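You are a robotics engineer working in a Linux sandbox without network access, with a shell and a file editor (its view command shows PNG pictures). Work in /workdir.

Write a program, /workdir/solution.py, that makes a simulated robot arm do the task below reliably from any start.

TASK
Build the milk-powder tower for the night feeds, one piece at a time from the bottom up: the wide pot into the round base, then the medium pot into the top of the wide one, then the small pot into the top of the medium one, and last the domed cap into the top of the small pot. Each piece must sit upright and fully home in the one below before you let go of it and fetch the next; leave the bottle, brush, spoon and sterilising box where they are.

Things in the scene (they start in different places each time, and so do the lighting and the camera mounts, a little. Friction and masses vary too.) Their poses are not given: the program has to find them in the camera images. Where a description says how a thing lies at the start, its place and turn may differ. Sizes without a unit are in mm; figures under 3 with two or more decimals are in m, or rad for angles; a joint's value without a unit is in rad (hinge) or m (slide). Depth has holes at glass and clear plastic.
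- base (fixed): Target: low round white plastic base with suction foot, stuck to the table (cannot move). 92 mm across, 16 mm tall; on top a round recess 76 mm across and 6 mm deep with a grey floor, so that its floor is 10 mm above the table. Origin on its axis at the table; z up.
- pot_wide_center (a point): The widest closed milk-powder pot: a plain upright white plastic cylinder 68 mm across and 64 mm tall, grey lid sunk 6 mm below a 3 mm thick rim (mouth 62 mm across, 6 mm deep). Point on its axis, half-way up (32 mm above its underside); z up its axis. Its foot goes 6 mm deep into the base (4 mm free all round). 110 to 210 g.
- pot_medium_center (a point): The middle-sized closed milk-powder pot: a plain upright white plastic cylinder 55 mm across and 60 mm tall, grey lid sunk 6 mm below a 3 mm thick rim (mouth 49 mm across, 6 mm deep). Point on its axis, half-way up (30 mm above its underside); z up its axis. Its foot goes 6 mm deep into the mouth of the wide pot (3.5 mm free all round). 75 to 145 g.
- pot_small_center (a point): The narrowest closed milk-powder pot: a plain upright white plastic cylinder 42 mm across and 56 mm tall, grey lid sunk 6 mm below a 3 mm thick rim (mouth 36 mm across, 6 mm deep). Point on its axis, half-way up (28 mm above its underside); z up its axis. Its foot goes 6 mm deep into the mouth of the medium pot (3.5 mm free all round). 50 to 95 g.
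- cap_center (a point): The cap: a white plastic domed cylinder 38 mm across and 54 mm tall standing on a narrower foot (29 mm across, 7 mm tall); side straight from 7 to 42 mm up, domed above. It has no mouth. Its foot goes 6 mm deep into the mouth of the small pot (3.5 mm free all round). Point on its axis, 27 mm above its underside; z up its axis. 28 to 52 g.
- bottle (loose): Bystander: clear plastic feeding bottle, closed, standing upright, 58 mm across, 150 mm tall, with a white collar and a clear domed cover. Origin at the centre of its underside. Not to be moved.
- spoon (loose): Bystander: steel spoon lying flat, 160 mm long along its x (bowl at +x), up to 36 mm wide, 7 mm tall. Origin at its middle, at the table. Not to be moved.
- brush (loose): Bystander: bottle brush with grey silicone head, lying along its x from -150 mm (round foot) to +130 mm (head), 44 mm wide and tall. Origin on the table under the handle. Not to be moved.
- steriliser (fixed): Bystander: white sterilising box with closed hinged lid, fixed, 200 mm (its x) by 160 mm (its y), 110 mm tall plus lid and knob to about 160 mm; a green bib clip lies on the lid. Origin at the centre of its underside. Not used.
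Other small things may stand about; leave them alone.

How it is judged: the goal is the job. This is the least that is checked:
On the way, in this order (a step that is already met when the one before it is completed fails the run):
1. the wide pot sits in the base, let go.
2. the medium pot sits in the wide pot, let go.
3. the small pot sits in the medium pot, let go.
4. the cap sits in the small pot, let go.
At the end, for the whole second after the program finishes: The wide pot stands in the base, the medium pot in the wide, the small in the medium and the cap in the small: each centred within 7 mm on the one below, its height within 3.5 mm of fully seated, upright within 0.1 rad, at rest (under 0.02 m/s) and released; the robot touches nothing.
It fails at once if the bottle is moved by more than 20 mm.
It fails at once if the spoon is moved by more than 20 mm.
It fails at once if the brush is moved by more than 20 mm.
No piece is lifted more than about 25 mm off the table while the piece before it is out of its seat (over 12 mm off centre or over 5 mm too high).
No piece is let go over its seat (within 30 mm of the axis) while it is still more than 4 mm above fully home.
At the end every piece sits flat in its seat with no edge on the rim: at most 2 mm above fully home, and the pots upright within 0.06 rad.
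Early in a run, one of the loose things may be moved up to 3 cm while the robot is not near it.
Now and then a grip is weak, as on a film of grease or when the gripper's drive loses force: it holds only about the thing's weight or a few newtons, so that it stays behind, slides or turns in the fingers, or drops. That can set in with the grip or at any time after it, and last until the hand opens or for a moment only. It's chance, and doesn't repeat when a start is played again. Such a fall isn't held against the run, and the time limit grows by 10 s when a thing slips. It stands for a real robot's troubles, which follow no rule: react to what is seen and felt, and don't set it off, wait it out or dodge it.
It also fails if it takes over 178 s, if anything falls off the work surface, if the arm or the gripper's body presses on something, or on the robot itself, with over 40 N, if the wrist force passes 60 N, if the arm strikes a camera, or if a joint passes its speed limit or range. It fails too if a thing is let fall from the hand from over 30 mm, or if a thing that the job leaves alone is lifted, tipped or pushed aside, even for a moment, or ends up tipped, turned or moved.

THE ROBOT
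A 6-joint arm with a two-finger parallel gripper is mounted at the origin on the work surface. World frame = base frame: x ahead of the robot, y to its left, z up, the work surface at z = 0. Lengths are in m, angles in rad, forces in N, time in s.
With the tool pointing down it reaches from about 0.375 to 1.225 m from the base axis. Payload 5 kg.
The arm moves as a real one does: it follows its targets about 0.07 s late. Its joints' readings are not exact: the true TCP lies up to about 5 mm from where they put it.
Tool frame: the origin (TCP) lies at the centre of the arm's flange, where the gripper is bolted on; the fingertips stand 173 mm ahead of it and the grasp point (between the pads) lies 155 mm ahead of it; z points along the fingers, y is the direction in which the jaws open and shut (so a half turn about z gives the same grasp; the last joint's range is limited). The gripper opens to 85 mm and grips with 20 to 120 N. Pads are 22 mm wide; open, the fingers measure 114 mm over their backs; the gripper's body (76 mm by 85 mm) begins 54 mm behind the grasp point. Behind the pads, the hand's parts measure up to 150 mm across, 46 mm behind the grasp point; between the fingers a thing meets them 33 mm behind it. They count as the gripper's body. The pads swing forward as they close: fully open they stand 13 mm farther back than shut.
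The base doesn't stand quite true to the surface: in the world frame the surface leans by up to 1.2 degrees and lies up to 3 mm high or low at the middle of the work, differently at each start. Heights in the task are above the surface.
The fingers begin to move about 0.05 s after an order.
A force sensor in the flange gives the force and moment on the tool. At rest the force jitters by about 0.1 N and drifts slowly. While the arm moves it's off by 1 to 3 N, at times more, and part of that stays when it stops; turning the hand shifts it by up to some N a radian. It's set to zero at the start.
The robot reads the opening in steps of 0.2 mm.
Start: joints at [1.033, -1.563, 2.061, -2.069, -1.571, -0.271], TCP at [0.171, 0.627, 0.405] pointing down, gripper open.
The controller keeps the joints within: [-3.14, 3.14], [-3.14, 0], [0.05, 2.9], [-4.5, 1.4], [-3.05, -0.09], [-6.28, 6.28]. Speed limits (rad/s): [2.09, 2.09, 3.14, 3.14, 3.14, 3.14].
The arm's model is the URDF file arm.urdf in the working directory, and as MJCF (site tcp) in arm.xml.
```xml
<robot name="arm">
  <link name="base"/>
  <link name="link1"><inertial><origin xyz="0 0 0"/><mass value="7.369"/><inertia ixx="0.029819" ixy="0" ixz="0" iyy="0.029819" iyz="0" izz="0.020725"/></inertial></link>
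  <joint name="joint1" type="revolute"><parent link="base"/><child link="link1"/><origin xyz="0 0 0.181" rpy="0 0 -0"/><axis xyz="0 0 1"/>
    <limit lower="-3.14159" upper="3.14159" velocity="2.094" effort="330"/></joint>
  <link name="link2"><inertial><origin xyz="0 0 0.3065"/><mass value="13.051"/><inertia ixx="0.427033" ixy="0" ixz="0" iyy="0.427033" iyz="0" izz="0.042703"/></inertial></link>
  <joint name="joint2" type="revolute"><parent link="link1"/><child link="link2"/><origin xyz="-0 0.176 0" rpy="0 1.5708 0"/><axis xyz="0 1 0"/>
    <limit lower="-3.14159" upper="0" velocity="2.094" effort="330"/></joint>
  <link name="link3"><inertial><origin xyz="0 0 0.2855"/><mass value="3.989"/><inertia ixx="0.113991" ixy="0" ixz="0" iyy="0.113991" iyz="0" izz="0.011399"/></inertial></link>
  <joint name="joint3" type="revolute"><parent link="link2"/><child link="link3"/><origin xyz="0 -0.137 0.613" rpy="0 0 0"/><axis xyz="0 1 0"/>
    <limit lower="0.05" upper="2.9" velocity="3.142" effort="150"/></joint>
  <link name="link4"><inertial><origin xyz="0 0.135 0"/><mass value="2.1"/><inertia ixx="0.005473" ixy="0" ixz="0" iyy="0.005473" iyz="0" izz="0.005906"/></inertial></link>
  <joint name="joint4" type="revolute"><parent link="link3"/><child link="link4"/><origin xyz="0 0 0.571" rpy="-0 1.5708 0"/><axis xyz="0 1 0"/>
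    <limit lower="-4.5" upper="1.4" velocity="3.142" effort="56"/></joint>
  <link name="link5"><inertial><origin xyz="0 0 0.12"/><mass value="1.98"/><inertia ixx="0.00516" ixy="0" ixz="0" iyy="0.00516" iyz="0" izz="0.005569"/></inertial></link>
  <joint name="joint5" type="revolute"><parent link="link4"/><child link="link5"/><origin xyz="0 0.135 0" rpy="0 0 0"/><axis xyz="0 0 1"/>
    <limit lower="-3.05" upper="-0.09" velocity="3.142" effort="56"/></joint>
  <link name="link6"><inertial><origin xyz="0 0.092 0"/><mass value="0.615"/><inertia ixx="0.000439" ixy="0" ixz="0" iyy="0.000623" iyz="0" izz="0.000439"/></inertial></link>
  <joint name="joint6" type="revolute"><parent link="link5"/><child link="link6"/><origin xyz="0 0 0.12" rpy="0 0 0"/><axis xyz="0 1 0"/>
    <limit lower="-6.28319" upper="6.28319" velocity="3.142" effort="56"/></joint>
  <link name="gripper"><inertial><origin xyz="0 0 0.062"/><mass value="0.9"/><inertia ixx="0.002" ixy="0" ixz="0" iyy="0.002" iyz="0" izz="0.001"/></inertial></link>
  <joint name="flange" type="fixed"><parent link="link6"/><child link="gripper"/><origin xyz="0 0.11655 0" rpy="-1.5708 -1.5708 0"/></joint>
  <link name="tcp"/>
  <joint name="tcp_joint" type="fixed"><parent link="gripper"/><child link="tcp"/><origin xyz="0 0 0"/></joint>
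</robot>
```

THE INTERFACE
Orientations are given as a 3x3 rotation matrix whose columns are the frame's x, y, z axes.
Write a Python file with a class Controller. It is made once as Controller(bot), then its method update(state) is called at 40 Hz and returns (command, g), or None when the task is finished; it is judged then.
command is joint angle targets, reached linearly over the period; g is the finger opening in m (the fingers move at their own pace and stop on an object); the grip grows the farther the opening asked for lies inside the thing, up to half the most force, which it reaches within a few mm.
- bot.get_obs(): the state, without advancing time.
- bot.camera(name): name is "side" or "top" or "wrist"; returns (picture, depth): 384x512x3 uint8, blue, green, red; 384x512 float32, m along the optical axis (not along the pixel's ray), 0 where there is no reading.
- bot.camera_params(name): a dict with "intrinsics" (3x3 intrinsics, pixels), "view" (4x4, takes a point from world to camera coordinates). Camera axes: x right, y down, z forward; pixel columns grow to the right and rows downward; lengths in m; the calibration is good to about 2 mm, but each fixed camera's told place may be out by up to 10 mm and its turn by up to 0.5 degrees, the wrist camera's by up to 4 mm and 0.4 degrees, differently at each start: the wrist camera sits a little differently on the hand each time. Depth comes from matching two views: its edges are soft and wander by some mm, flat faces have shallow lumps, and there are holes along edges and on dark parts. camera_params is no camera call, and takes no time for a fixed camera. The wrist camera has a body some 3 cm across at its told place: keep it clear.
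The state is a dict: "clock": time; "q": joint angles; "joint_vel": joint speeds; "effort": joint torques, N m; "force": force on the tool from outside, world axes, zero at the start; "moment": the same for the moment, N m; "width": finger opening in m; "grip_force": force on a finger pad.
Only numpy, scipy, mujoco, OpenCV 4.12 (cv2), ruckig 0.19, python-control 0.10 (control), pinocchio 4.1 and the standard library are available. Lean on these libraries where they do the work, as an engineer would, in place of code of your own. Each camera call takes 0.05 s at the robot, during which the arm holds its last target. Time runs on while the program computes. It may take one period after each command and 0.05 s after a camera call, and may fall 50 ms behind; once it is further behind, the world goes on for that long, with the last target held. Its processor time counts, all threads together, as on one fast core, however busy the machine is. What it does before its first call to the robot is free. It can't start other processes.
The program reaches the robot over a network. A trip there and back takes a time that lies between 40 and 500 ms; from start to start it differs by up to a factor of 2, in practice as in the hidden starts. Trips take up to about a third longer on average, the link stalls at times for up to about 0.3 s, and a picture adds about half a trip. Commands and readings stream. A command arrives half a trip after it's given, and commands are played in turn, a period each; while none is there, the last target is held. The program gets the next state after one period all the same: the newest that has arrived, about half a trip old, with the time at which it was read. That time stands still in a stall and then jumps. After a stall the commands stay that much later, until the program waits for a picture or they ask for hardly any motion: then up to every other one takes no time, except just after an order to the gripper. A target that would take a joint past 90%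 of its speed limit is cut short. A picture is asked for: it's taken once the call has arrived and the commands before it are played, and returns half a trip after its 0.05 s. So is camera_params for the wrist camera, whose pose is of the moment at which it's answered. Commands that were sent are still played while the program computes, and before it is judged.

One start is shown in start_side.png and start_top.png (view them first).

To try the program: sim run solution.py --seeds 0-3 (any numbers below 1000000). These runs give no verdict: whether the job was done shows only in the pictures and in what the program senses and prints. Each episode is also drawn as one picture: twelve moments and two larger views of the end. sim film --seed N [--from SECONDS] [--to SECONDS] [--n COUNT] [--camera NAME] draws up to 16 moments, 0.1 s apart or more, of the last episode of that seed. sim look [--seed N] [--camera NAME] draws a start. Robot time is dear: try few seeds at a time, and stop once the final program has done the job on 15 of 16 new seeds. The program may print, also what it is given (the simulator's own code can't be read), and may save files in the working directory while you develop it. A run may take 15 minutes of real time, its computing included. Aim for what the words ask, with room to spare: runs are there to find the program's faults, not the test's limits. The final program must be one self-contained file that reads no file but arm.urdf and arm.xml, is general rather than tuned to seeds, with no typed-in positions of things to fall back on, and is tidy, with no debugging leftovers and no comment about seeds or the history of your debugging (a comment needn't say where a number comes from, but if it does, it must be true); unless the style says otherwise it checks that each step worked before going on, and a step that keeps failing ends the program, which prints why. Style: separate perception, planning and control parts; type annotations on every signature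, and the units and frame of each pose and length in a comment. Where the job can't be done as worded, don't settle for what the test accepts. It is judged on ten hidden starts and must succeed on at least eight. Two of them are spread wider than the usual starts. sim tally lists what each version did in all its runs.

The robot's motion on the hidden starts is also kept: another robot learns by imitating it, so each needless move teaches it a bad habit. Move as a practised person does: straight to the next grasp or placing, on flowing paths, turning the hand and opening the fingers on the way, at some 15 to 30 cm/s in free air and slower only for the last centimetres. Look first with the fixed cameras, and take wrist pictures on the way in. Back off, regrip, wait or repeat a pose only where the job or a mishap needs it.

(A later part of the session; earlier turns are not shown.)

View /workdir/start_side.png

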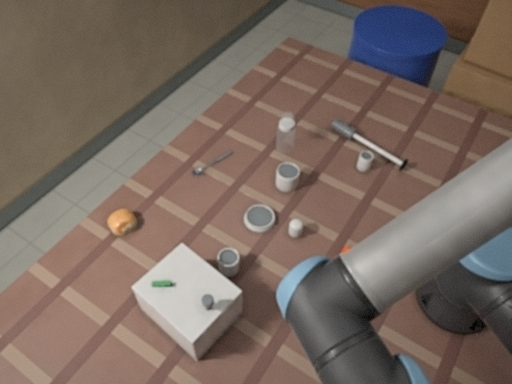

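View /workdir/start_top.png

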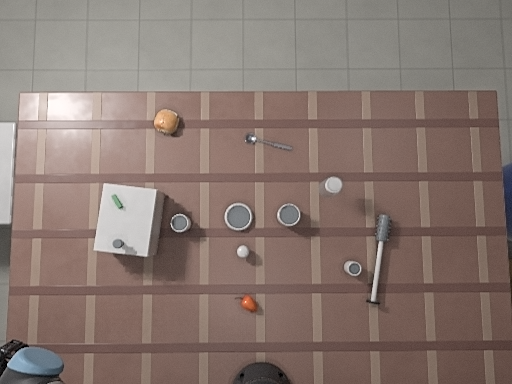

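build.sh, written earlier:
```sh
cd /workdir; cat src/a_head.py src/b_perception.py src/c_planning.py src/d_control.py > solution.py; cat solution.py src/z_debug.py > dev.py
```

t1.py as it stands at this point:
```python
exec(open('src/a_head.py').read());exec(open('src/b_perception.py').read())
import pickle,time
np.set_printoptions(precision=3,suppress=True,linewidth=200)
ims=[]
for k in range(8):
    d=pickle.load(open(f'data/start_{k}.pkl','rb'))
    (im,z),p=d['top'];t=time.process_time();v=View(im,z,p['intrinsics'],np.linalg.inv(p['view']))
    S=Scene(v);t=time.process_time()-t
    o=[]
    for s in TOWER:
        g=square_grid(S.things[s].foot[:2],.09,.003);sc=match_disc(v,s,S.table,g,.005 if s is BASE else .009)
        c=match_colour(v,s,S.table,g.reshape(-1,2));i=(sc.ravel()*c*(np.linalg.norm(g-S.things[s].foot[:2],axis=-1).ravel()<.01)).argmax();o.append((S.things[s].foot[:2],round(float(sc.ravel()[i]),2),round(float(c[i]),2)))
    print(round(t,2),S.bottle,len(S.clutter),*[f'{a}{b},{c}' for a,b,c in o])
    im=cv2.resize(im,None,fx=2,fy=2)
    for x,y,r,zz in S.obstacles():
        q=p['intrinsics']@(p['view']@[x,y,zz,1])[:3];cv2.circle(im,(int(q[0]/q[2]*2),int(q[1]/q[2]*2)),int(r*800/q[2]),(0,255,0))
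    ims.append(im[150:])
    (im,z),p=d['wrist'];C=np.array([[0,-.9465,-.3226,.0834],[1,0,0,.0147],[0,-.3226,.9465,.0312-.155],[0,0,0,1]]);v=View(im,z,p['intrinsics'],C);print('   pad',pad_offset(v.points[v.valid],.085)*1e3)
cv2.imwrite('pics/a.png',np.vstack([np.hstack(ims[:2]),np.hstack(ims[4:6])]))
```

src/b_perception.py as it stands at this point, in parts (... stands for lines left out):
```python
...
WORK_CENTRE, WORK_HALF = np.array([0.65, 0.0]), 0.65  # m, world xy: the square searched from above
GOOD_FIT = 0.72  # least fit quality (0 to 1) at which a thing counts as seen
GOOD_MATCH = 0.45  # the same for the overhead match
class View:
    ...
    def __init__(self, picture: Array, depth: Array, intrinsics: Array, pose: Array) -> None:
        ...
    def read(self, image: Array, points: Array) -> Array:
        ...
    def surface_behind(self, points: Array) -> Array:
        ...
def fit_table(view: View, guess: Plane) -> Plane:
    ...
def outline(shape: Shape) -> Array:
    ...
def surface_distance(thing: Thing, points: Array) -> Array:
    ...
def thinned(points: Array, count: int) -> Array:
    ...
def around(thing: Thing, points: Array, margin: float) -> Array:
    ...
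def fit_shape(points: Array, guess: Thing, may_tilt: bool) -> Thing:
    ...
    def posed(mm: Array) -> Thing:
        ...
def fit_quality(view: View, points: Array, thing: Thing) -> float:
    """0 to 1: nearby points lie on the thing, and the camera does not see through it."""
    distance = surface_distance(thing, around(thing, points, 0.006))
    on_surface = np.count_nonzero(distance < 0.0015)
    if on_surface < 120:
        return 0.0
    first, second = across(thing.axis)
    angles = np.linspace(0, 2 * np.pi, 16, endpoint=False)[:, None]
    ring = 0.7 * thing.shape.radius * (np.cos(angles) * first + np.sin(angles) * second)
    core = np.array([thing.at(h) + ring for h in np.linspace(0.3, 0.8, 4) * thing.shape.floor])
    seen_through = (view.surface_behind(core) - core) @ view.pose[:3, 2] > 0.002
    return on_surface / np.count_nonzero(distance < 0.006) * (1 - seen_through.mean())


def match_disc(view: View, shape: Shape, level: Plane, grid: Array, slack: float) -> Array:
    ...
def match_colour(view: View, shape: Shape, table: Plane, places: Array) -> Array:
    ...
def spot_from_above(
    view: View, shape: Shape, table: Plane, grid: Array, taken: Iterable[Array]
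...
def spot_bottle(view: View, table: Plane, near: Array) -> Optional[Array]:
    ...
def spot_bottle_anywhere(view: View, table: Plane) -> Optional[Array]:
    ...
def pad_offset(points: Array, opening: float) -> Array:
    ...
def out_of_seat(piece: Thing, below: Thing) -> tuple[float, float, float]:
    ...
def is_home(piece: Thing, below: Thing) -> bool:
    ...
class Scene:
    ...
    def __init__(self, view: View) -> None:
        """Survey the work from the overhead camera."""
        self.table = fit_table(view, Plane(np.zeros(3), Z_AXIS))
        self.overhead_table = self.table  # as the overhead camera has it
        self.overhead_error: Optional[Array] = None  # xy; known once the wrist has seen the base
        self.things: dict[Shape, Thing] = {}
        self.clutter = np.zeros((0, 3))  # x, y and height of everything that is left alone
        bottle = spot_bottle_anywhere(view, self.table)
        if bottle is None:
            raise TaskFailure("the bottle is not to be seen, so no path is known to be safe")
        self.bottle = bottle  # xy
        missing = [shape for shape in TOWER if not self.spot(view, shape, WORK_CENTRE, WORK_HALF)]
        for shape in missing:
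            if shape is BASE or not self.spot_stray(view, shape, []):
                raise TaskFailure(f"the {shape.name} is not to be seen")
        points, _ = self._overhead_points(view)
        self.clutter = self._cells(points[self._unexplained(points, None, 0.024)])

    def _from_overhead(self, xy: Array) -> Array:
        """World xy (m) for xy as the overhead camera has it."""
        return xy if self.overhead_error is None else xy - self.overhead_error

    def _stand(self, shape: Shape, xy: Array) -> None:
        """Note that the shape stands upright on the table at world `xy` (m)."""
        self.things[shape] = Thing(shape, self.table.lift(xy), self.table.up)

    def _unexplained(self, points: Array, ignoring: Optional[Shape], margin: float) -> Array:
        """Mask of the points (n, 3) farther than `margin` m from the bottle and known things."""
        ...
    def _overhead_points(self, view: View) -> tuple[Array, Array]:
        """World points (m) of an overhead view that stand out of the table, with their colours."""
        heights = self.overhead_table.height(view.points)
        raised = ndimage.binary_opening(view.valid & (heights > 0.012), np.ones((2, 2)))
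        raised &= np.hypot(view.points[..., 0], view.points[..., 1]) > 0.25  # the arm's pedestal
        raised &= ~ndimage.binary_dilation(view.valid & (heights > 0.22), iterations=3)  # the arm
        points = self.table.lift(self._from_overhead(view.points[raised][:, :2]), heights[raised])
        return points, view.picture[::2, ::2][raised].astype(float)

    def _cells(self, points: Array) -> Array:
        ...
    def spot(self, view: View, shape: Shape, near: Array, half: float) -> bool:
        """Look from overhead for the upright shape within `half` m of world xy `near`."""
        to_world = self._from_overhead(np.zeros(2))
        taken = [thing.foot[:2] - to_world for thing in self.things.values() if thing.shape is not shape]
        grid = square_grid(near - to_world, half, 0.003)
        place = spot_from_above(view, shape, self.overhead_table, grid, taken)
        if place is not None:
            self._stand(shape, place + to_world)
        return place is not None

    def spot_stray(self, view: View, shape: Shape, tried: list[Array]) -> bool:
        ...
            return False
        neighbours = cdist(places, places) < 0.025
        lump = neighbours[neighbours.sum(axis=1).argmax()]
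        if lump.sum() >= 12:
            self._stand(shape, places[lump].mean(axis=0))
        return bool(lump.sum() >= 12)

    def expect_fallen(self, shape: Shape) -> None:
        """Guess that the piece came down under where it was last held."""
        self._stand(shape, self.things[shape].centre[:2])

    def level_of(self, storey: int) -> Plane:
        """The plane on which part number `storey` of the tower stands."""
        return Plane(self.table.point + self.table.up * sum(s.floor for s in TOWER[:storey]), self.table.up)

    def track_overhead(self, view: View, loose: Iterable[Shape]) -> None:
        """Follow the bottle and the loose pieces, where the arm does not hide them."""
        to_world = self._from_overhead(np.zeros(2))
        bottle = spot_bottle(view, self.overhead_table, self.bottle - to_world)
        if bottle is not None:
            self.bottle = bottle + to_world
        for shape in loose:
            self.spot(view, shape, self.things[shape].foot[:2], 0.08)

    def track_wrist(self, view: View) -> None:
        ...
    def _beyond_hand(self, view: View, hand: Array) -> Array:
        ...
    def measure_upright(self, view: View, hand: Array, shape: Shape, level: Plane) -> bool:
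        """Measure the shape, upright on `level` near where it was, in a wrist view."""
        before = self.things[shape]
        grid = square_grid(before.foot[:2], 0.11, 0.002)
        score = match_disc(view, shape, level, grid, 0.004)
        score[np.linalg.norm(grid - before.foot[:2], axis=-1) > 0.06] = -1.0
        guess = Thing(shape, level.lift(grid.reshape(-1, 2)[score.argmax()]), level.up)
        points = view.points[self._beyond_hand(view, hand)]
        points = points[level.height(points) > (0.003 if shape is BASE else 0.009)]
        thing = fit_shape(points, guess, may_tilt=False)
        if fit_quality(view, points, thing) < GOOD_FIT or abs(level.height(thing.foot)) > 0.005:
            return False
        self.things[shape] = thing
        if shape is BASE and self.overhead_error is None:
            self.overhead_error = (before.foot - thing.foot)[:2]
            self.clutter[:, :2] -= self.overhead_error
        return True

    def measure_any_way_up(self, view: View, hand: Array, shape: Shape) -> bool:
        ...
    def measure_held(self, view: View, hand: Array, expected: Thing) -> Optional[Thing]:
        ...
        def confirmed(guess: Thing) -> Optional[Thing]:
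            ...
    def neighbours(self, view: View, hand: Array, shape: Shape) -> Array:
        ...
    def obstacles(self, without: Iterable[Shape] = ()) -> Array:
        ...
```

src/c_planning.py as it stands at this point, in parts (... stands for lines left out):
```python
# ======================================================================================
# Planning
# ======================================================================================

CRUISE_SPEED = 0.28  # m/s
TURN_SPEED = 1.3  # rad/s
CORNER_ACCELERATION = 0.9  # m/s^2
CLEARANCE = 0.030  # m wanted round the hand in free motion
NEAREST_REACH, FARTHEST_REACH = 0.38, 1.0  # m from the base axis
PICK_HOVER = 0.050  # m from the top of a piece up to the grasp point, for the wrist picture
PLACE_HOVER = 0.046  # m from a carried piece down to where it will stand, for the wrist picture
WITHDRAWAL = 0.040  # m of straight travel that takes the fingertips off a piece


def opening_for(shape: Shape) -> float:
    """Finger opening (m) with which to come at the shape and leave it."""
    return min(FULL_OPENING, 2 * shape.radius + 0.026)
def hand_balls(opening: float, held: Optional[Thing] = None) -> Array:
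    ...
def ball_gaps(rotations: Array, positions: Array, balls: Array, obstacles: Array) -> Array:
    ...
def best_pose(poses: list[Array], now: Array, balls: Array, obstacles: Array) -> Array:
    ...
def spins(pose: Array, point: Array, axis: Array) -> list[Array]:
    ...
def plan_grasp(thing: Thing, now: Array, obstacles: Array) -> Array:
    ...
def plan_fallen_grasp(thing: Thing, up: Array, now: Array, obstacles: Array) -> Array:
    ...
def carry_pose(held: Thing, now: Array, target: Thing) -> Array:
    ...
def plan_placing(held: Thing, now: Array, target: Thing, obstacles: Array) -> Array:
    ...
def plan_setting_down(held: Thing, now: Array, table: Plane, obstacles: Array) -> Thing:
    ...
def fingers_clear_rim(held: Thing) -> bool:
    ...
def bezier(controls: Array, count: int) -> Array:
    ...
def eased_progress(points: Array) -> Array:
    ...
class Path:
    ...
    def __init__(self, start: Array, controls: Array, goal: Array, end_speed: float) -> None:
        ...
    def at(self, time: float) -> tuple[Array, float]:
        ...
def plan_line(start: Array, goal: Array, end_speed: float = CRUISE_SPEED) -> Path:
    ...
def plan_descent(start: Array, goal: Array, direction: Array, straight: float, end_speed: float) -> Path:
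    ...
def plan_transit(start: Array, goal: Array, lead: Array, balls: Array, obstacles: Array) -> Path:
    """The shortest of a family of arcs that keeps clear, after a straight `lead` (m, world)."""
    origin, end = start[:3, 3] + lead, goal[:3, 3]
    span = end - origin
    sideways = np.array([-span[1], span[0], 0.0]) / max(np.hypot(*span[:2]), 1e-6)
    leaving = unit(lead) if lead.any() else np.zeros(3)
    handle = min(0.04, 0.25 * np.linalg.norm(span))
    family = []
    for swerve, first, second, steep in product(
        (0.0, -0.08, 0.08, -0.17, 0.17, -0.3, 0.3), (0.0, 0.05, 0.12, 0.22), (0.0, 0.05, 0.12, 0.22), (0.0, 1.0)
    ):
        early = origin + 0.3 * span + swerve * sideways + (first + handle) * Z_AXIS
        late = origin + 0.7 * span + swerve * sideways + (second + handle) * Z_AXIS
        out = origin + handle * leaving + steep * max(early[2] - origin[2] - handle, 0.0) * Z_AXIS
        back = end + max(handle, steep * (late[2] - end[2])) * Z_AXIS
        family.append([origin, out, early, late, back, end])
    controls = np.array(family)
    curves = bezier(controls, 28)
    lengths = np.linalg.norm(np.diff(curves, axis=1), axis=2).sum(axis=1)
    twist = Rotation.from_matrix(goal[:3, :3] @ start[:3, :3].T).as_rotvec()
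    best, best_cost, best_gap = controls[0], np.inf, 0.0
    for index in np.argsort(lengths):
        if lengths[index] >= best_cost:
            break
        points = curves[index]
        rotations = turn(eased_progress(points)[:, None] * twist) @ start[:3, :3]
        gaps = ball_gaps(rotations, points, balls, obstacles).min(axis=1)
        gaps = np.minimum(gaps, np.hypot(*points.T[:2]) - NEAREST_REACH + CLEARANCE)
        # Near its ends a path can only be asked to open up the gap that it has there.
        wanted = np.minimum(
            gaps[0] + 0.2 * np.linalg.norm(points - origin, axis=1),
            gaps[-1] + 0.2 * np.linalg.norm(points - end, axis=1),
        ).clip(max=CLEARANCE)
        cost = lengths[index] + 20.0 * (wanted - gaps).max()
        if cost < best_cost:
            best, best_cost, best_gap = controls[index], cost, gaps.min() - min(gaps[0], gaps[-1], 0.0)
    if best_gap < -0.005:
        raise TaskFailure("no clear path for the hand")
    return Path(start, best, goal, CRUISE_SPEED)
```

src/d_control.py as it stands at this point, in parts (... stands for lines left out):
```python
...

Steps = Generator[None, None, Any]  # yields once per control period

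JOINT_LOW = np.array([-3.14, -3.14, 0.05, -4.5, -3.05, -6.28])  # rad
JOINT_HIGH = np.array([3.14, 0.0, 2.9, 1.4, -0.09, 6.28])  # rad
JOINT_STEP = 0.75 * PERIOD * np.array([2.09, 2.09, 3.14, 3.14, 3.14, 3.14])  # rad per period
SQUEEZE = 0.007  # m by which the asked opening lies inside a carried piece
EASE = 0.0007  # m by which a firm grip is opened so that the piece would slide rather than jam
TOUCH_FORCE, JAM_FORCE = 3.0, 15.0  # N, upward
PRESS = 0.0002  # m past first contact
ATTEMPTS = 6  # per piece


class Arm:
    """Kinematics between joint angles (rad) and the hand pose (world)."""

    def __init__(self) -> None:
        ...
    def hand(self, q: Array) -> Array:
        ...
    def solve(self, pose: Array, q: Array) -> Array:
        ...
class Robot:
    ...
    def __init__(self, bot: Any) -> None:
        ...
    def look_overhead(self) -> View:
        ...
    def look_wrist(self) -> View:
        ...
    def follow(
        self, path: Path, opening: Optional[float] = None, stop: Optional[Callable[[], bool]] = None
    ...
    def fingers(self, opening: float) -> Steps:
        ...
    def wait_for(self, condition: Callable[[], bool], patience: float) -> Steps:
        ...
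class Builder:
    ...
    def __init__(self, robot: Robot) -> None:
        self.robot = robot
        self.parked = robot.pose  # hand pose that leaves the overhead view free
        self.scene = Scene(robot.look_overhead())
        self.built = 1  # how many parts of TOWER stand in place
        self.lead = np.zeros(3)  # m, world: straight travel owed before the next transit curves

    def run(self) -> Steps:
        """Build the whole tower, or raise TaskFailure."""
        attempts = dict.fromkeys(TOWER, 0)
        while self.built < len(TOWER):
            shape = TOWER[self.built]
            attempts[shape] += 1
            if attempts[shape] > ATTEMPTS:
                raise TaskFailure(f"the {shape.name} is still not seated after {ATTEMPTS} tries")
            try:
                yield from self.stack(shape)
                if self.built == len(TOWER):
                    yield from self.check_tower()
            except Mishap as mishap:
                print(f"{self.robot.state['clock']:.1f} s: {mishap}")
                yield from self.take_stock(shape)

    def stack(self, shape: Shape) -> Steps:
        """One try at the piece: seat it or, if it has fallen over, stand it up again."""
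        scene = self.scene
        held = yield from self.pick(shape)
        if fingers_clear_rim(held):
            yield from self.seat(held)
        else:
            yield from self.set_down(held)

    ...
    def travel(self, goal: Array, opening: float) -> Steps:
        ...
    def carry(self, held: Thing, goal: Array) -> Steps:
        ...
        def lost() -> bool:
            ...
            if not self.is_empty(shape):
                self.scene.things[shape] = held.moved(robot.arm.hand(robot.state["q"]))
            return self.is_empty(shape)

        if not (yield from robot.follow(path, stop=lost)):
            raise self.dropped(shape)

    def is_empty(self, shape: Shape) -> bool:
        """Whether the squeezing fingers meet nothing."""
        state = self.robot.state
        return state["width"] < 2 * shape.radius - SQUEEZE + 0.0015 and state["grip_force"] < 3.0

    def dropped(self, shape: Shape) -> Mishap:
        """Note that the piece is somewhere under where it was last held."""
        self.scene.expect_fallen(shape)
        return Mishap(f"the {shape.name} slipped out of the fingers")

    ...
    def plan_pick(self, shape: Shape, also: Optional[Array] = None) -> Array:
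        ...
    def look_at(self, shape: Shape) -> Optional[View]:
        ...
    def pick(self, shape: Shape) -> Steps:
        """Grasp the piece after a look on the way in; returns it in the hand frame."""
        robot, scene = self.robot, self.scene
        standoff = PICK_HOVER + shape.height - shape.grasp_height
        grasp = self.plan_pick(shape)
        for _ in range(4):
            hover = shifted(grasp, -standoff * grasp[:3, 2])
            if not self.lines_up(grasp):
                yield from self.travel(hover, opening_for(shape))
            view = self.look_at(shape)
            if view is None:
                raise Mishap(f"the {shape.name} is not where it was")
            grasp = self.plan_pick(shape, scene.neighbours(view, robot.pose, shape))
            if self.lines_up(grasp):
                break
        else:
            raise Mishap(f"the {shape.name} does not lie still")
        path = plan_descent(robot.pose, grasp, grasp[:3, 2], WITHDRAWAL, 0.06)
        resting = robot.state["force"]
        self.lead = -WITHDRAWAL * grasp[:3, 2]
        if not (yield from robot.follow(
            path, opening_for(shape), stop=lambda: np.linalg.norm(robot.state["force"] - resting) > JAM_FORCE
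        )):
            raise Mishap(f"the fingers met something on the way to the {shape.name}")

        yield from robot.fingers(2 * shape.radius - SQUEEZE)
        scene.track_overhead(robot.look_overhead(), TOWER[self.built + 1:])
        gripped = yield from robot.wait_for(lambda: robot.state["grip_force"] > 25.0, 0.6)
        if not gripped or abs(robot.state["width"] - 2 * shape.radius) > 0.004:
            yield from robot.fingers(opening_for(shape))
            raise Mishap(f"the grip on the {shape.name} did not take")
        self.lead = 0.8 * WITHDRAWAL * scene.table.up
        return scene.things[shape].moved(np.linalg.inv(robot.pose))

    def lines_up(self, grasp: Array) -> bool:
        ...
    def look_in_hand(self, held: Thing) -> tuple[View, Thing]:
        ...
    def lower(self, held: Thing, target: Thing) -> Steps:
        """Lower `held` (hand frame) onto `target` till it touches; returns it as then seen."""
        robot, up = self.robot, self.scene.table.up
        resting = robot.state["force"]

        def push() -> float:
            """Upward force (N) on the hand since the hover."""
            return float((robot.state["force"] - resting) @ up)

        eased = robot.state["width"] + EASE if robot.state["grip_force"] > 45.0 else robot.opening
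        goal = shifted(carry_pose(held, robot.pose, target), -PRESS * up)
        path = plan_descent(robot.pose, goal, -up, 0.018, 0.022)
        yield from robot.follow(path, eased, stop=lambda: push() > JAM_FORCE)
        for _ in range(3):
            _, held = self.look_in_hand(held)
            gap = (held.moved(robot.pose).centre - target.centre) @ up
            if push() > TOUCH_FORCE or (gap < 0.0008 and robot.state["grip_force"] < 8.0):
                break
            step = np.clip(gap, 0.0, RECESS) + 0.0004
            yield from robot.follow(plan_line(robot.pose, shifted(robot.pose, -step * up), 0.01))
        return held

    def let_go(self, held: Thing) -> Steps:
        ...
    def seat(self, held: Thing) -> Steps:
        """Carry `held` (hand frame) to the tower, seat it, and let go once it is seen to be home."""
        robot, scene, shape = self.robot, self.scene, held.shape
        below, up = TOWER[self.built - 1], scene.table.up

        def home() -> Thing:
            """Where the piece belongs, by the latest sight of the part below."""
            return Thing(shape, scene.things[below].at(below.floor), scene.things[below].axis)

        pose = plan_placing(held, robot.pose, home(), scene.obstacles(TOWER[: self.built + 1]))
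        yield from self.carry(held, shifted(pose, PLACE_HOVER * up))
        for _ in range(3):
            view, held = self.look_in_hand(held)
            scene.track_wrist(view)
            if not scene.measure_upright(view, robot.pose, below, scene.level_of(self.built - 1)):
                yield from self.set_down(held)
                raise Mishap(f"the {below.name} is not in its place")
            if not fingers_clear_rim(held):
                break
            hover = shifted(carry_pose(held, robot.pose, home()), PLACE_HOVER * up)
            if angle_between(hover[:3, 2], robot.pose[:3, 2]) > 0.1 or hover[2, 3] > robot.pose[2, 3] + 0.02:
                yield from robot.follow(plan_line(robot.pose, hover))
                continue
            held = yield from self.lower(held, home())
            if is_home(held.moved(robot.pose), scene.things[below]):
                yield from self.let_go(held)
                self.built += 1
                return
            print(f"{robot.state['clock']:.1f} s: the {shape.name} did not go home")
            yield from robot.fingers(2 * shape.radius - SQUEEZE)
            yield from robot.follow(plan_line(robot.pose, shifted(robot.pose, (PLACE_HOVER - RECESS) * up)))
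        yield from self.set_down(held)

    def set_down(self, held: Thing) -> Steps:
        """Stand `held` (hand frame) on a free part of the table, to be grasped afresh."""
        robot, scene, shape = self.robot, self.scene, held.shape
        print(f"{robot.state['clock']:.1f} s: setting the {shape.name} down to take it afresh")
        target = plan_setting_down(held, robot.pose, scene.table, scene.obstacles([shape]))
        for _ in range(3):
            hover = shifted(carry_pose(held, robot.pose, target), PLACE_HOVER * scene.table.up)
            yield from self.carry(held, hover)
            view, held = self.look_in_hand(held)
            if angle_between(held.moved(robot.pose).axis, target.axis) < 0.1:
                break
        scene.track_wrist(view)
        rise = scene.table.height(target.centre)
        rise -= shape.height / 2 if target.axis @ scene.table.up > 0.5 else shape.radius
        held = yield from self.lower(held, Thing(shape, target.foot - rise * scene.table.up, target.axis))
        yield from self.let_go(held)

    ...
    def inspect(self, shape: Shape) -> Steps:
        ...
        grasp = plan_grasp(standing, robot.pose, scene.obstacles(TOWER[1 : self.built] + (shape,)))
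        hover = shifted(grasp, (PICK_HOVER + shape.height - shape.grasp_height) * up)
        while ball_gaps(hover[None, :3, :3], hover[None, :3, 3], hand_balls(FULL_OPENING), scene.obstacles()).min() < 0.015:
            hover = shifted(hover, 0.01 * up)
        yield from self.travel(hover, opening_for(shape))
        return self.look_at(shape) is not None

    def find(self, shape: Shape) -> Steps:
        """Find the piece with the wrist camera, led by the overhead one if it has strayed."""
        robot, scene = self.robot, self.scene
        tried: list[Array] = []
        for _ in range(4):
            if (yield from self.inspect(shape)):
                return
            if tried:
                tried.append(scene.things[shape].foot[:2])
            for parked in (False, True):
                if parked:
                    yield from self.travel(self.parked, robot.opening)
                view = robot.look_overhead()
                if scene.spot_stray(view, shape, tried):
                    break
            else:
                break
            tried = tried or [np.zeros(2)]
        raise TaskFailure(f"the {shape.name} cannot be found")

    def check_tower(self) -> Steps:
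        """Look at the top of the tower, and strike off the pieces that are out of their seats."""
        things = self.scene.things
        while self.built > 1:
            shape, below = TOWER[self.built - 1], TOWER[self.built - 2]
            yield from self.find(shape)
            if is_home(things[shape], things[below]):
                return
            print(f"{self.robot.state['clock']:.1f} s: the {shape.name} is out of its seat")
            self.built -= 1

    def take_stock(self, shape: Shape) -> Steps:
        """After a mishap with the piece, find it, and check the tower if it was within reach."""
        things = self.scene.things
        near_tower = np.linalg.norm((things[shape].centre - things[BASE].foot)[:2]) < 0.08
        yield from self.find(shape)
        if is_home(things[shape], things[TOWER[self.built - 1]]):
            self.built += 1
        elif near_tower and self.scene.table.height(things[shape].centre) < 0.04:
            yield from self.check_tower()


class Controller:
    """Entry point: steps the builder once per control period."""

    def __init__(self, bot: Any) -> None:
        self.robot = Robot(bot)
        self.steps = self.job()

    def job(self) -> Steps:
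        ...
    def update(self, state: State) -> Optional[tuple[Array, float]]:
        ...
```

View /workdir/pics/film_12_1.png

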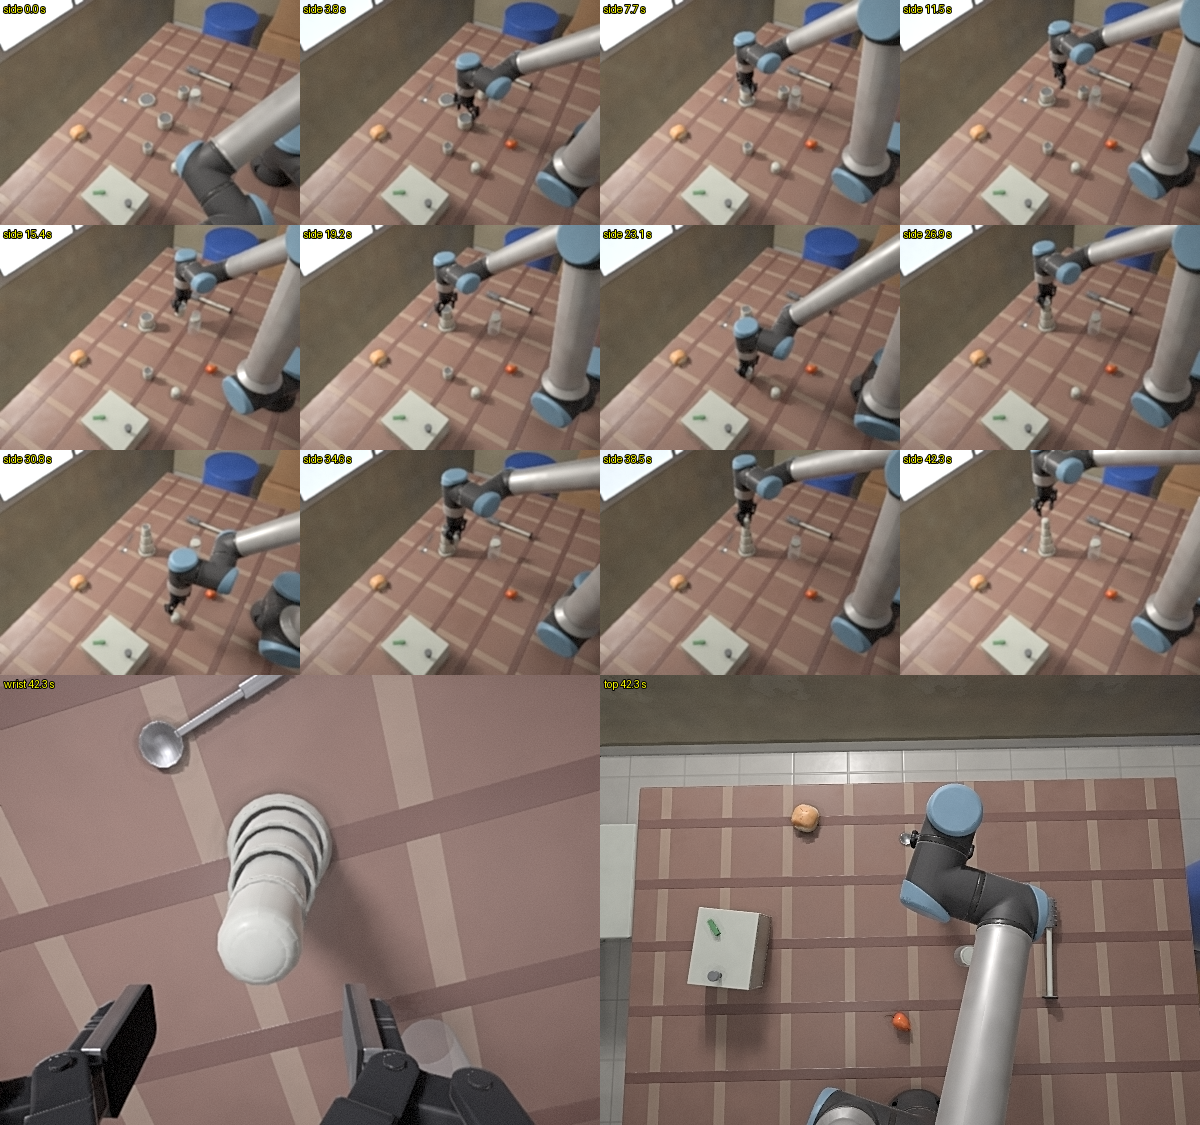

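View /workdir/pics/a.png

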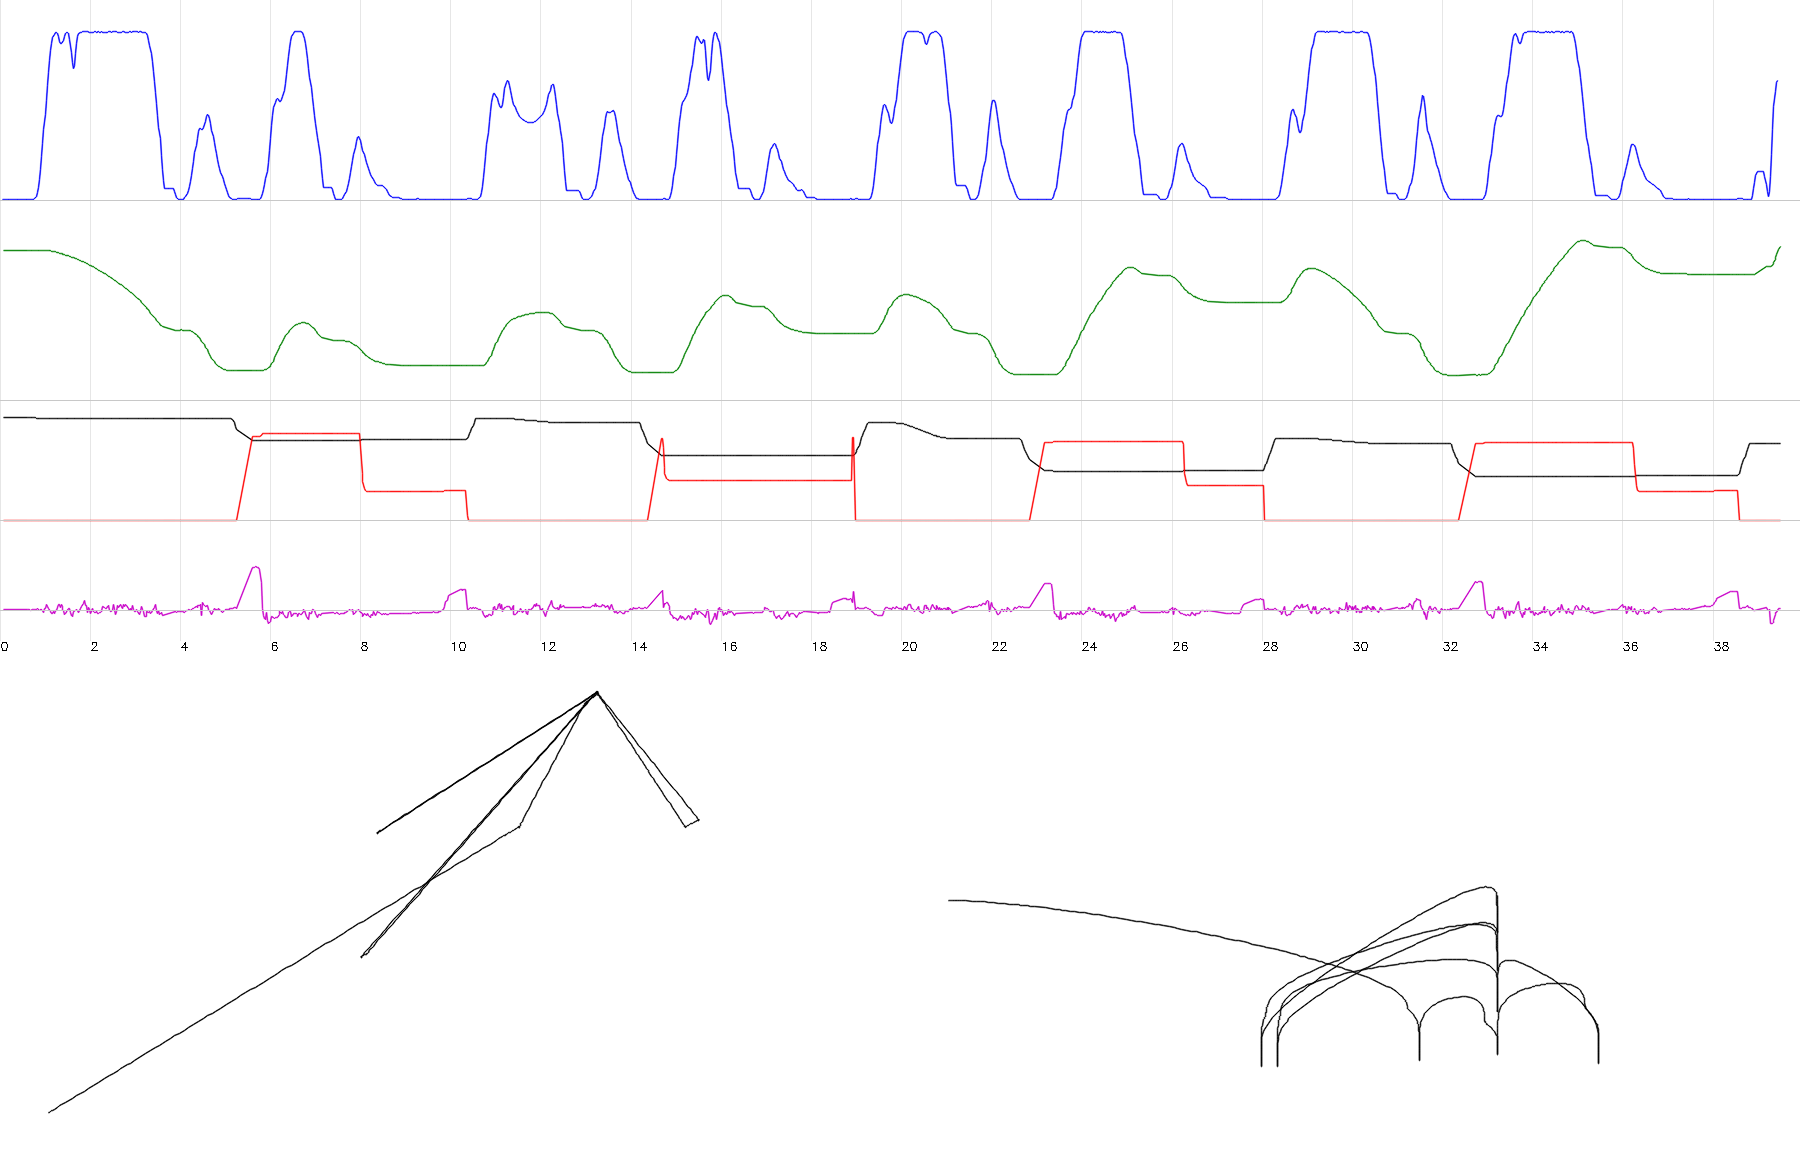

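```bash
cd /workdir; cat > ed.py <<'E'
def edit(path,*pairs):
    s=open('/workdir/src/'+path).read()
    for a,b in pairs:
        assert s.count(a)==1,(s.count(a),a)
        s=s.replace(a,b)
    open('/workdir/src/'+path,'w').write(s)
def between(path,a,b,new):
    s=open('/workdir/src/'+path).read();i=s.index(a);j=s.index(b,i)
    open('/workdir/src/'+path,'w').write(s[:i]+new+s[j:])
E
python - <<'E'
from ed import *
P='b_perception.py'
edit(P,
("""        self.overhead_error: Optional[Array] = None  # xy; known once the wrist has seen the base
""","""        self.overhead_shift = np.zeros(2)  # xy, from the overhead camera's places to the arm's
        self.landmarks = [WIDE, BASE]  # their first wrist measurements set that shift
"""),
('''    def _from_overhead(self, xy: Array) -> Array:
        """World xy (m) for xy as the overhead camera has it."""
        return xy if self.overhead_error is None else xy - self.overhead_error

''',''),
("self.table.lift(self._from_overhead(view.points[raised][:, :2]), heights[raised])","self.table.lift(view.points[raised][:, :2] + self.overhead_shift, heights[raised])"),
("""        to_world = self._from_overhead(np.zeros(2))
        taken = [thing.foot[:2] - to_world for thing in self.things.values() if thing.shape is not shape]
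        grid = square_grid(near - to_world, half, 0.003)""","""        shift = self.overhead_shift
        taken = [thing.foot[:2] - shift for thing in self.things.values() if thing.shape is not shape]
        grid = square_grid(near - shift, half, 0.003)"""),
("self._stand(shape, place + to_world)","self._stand(shape, place + shift)"),
("""        to_world = self._from_overhead(np.zeros(2))
        bottle = spot_bottle(view, self.overhead_table, self.bottle - to_world)
        if bottle is not None:
            self.bottle = bottle + to_world
""","""        bottle = spot_bottle(view, self.overhead_table, self.bottle - self.overhead_shift)
        if bottle is not None:
            self.bottle = bottle + self.overhead_shift
"""),
("""        self.things[shape] = thing
        if shape is BASE and self.overhead_error is None:
            self.overhead_error = (before.foot - thing.foot)[:2]
            self.clutter[:, :2] -= self.overhead_error
        return True
""","""        if shape in self.landmarks:
            self.landmarks.remove(shape)
            self._realign((thing.foot - before.foot)[:2])
            self.track_wrist(view)
        self.things[shape] = thing
        return True

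    def _realign(self, shift: Array) -> None:
        \"\"\"Move all that the overhead camera has placed by `shift` (world xy, m).\"\"\"
        self.overhead_shift = self.overhead_shift + shift
        self.bottle = self.bottle + shift
        self.clutter[:, :2] += shift
        for shape, thing in self.things.items():
            self._stand(shape, thing.foot[:2] + shift)
"""),
("""    on_surface = np.count_nonzero(distance < 0.0015)
""","""    noise = 0.0015 * np.clip(np.linalg.norm(thing.centre - view.eye) / 0.27, 1.0, 1.5) ** 2
    on_surface = np.count_nonzero(distance < noise)
"""),
("@ view.pose[:3, 2] > 0.002","@ view.pose[:3, 2] > noise"),
('''    def expect_fallen(self, shape: Shape) -> None:
        """Guess that the piece came down under where it was last held."""
        self._stand(shape, self.things[shape].centre[:2])
''','''    def expect_fallen(self, shape: Shape, storey: int) -> None:
        """Guess that the piece came down under where it was last held: on the table or the tower."""
        place, top = self.things[shape].centre[:2], self.things[TOWER[storey - 1]]
        on_tower = np.linalg.norm(place - top.foot[:2]) < top.shape.radius + shape.radius / 2
        self.things[shape] = Thing(shape, self.level_of(storey if on_tower else 0).lift(place), self.table.up)
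'''))
edit('c_planning.py',("PLACE_HOVER = 0.046","PLACE_HOVER = 0.032"),("TURN_SPEED = 1.3","TURN_SPEED = 1.5"),
("""    span = end - origin
""","""    span = end - origin
    if lead.any() and span @ lead > 0 and np.linalg.norm(np.cross(span, unit(lead))) < 0.008:
        return Path(start, np.array([origin, end]), goal, CRUISE_SPEED)
"""))
C='d_control.py'
edit(C,("PRESS = 0.0002  # m past first contact","PRESS = 0.0009  # m past the seen floor: takes up the give of pads and arm"),
("EASE = 0.0007","EASE = 0.0009"),
("""        scene = self.scene
        held = yield from self.pick(shape)""","""        held = yield from self.pick(shape)"""),
("self.scene.expect_fallen(shape)","self.scene.expect_fallen(shape, self.built)"),
("""            view = self.look_at(shape)
            if view is None:""","""            before = scene.things[shape]
            view = self.look_at(shape)
            if view is None:"""),
("""            if self.lines_up(grasp):
                break
""","""            thing = scene.things[shape]
            standing = angle_between(thing.axis, scene.table.up) < 0.1
            if self.lines_up(grasp) and (standing or np.linalg.norm(thing.centre - before.centre) < 0.004):
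                break
"""),
("""        gripped = yield from robot.wait_for(lambda: robot.state["grip_force"] > 25.0, 0.6)
        if not gripped or abs(robot.state["width"] - 2 * shape.radius) > 0.004:
            yield from robot.fingers(opening_for(shape))
            raise Mishap(f"the grip on the {shape.name} did not take")
""","""        if not (yield from robot.wait_for(lambda: self.is_gripped(shape), 0.5)):
            yield from robot.fingers(opening_for(shape))
            raise Mishap(f"the grip on the {shape.name} did not take")
"""),
('''    def is_empty(''','''    def is_gripped(self, shape: Shape) -> bool:
        """Whether the fingers press on something as wide as the piece."""
        state = self.robot.state
        return abs(state["width"] - 2 * shape.radius) < 0.004 and state["grip_force"] > 12.0

    def is_empty('''),
("step = np.clip(gap, 0.0, RECESS) + 0.0004","step = np.clip(gap, 0.0, RECESS) + 0.0005"),
("""        for _ in range(3):
            view, held = self.look_in_hand(held)
            scene.track_wrist(view)
            if not scene.measure_upright(view, robot.pose, below, scene.level_of(self.built - 1)):
                yield from self.set_down(held)
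                raise Mishap(f"the {below.name} is not in its place")
""","""        stepped_back = False
        for _ in range(4):
            view, held = self.look_in_hand(held)
            scene.track_wrist(view)
            if not scene.measure_upright(view, robot.pose, below, scene.level_of(self.built - 1)):
                if stepped_back:
                    yield from self.set_down(held)
                    self.tower_in_doubt = True
                    raise Mishap(f"the {below.name} is not in its place")
                stepped_back = True  # the carried piece may hide the seat
                yield from robot.follow(plan_line(robot.pose, shifted(robot.pose, 0.03 * (up - robot.pose[:3, 0]))))
                continue
"""),
("hover[2, 3] > robot.pose[2, 3] + 0.02","hover[2, 3] > robot.pose[2, 3] + 0.018"),
("""        self.lead = np.zeros(3)  # m,""","""        self.tower_in_doubt = False  # whether it may have been knocked
        self.lead = np.zeros(3)  # m,"""),
("""        self.scene.expect_fallen(shape, self.built)
""","""        things = self.scene.things
        self.scene.expect_fallen(shape, self.built)
        near_tower = np.linalg.norm((things[shape].foot - things[BASE].foot)[:2]) < 0.09
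        self.tower_in_doubt = bool(near_tower) and self.built > 1
"""),
)
between(C,"    def find(self","class Controller",'''    def find(self, shape: Shape) -> Steps:
        """Find the piece with the wrist camera, led by the overhead one if it has strayed."""
        robot, scene = self.robot, self.scene
        tried: list[Array] = []
        found = yield from self.inspect(shape)
        for _ in range(4):
            if found or shape is BASE:
                break
            if not scene.spot_stray(robot.look_overhead(), shape, tried):
                yield from self.travel(self.parked, robot.opening)
                if not scene.spot_stray(robot.look_overhead(), shape, tried):
                    break
            tried = tried[-1:] + [scene.things[shape].foot[:2]]
            found = yield from self.inspect(shape)
        if not found:
            raise TaskFailure(f"the {shape.name} cannot be found")

    def check_tower(self) -> Steps:
        """Look at the top of the tower, and strike off the pieces that are out of their seats."""
        things = self.scene.things
        self.tower_in_doubt = False
        while True:
            shape = TOWER[self.built - 1]
            yield from self.find(shape)
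            if shape is BASE or is_home(things[shape], things[TOWER[self.built - 2]]):
                return
            self.report(f"the {shape.name} is out of its seat")
            self.built -= 1

    def take_stock(self, shape: Shape) -> Steps:
        """After a mishap with the piece, find it, and check the tower if that may have suffered."""
        things = self.scene.things
        yield from self.find(shape)
        if is_home(things[shape], things[TOWER[self.built - 1]]):
            self.built += 1
            self.tower_in_doubt = False
        elif self.tower_in_doubt and self.scene.table.height(things[shape].centre) < 0.05:
            yield from self.check_tower()

    def report(self, message: str) -> None:
        """Print what was noticed, with the time in s."""
        print(f"{self.robot.state['clock']:.1f} s: {message}")


''')
edit(C,("""print(f"{self.robot.state['clock']:.1f} s: {mishap}")""","self.report(str(mishap))"),
("""print(f"{robot.state['clock']:.1f} s: the {shape.name} did not go home")""","""self.report(f"the {shape.name} did not go home")"""),
("""print(f"{robot.state['clock']:.1f} s: setting the""","""self.report(f"setting the"""))
E
sed -i 's/^VERB=True/VERB=False/' src/z_debug.py; sh build.sh; sim run dev.py --seeds 2-9
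```

```text
seed 2: ran (37.19 s, 1.66 s of it while the program computed)
  peaks (forces smoothed over 0.04 s; joint_speed as a share of its limit): {'wrist_N': 16.48, 'joint_speed': 0.57}
  printed:
     35.4 upright cap False [0.0] moved [0. 0. 0.] lvl 170.8 bottle [609.6 -13.2]
    The tower is built.
    home 0.2/-0.8/0.1 0.3/-0.8/0.2 0.2/-0.6/0.4 0.4/-0.7/0.7 0.4/-0.3/2.2 | gaps 34@1° 11@0° 31@150° 15@0° 23@68° 19@0° 20@1° 20@0° 4@1° | npics 18 data/run_211763_8552.pkl
seed 3: ran (35.13 s, 1.53 s of it while the program computed)
  peaks (forces smoothed over 0.04 s; joint_speed as a share of its limit): {'wrist_N': 21.27, 'joint_speed': 0.4}
  printed:
     33.2 upright cap False [0.53] moved [0. 0. 0.] lvl 170.8 bottle [612.4 227.7]
    The tower is built.
    home 0.3/-0.5/0.2 0.2/-0.5/0.2 0.2/-0.7/0.3 0.1/-0.7/0.1 0.1/0.3/0.8 | gaps 33@1° 11@0° 9@30° 15@0° 24@105° 18@0° 17@0° 20@0° 4@1° | npics 18 data/run_211622_8553.pkl
seed 4: ran (38.43 s, 1.67 s of it while the program computed)
  peaks (forces smoothed over 0.04 s; joint_speed as a share of its limit): {'wrist_N': 15.48, 'joint_speed': 0.28}
  printed:
     36.5 upright cap False [0.53] moved [0. 0. 0.] lvl 171.5 bottle [660.1 -14.1]
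    The tower is built.
    home 0.3/-0.6/0.2 0.2/-0.6/0.2 0.4/-0.6/0.5 0.3/-0.7/0.4 1.0/-0.0/0.4 | gaps 33@8° 11@15° 18@0° 15@8° 22@0° 19@0° 18@0° 20@0° 4@1° | npics 18 data/run_211803_8551.pkl
seed 5: ran (37.57 s, 0.88 s of it while the program computed)
  peaks (forces smoothed over 0.04 s; joint_speed as a share of its limit): {'wrist_N': 17.67, 'joint_speed': 0.31}
  printed:
     35.9 upright cap False [0.52] moved [0. 0. 0.] lvl 170.4 bottle [656.9 167.4]
    The tower is built.
    home 0.2/-0.6/0.2 0.2/-0.6/0.2 0.5/-0.7/0.8 0.2/-0.7/0.4 0.8/0.1/0.9 | gaps 34@1° 11@0° 15@0° 15@0° 23@0° 19@0° 17@1° 19@1° 4@0° | npics 18 data/run_211698_8558.pkl
seed 6: ran (41.17 s, 1.2 s of it while the program computed)
  peaks (forces smoothed over 0.04 s; joint_speed as a share of its limit): {'wrist_N': 19.53, 'joint_speed': 0.33}
  printed:
    7.2 s: the wide pot slipped out of the fingers
     39.5 upright cap False [0.52] moved [0. 0. 0.] lvl 171.3 bottle [676.  197.8]
    The tower is built.
    home 295.0/-10.0/0.0 0.2/-0.5/0.2 0.3/-0.6/0.3 0.5/-0.6/0.7 0.3/-0.7/0.6 0.8/-0.2/0.6 | gaps 34@1° 11@75° 34@0° 11@60° 14@0° 15@0° 22@0° 19@0° 21@0° 20@1° 4@0° | npics 21 data/run_213472_11783.pkl
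seed 7: ran (38.98 s, 1.38 s of it while the program computed)
  peaks (forces smoothed over 0.04 s; joint_speed as a share of its limit): {'wrist_N': 25.93, 'joint_speed': 0.53}
  printed:
    13.8 s: the medium pot slipped out of the fingers
     34.6 held cap [0.98] (array([0.1, 0.5, 4.3]), array([ 0.1,  0.5, 38.3]), np.float64(0.5)) F [-3.8  2.  -0.3] grip 63 w 36.0
     37.2 upright cap False [0.48] moved [0. 0. 0.] lvl 172.0 bottle [ 593.5 -165.7]
    The tower is built.
    home 0.3/-0.6/0.2 337.2/-68.9/0.2 0.1/-0.6/0.2 0.3/-0.6/0.4 0.2/-0.8/0.2 1.0/-0.1/0.4 | gaps 34@1° 11@0° 22@75° 15@0° 30@0° 15@0° 14@30° 19@0° 24@120° 20@1° 4@1° | npics 21 data/run_213485_11934.pkl
seed 8: ran (36.88 s, 0.75 s of it while the program computed)
  peaks (forces smoothed over 0.04 s; joint_speed as a share of its limit): {'wrist_N': 20.0, 'joint_speed': 0.36}
  printed:
     35.2 upright cap False [0.0] moved [0. 0. 0.] lvl 172.6 bottle [629.2 155.6]
    The tower is built.
    home 0.2/-0.3/0.1 0.1/-0.5/0.1 0.2/-0.6/0.1 0.3/-0.6/0.6 0.3/-0.2/0.7 | gaps 34@1° 11@0° 16@0° 15@0° 17@30° 16@0° 20@0° 20@0° 4@1° | npics 18 data/run_213145_12030.pkl
seed 9: ran (36.83 s, 1.01 s of it while the program computed)
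  peaks (forces smoothed over 0.04 s; joint_speed as a share of its limit): {'wrist_N': 13.22, 'joint_speed': 0.25}
  printed:
     35.2 upright cap False [0.47] moved [0. 0. 0.] lvl 169.7 bottle [472.6 173.9]
    The tower is built.
    home 0.2/-0.7/0.2 0.1/-1.2/0.2 0.2/-1.1/0.2 0.2/-1.3/0.3 0.6/-0.4/1.1 | gaps 32@1° 11@0° 19@0° 15@0° 10@8° 19@0° 22@8° 20@0° 4@1° | npics 22 data/run_213306_12076.pkl
seed 2 drawn, picture: /workdir/pics/film_20_2.png
seed 3 drawn, picture: /workdir/pics/film_20_3.png
seed 4 drawn, picture: /workdir/pics/film_20_4.png
seed 5 drawn, picture: /workdir/pics/film_20_5.png
seed 6 drawn, picture: /workdir/pics/film_20_6.png
seed 7 drawn, picture: /workdir/pics/film_20_7.png
seed 8 drawn, picture: /workdir/pics/film_20_8.png
seed 9 drawn, picture: /workdir/pics/film_20_9.png
8 run
```

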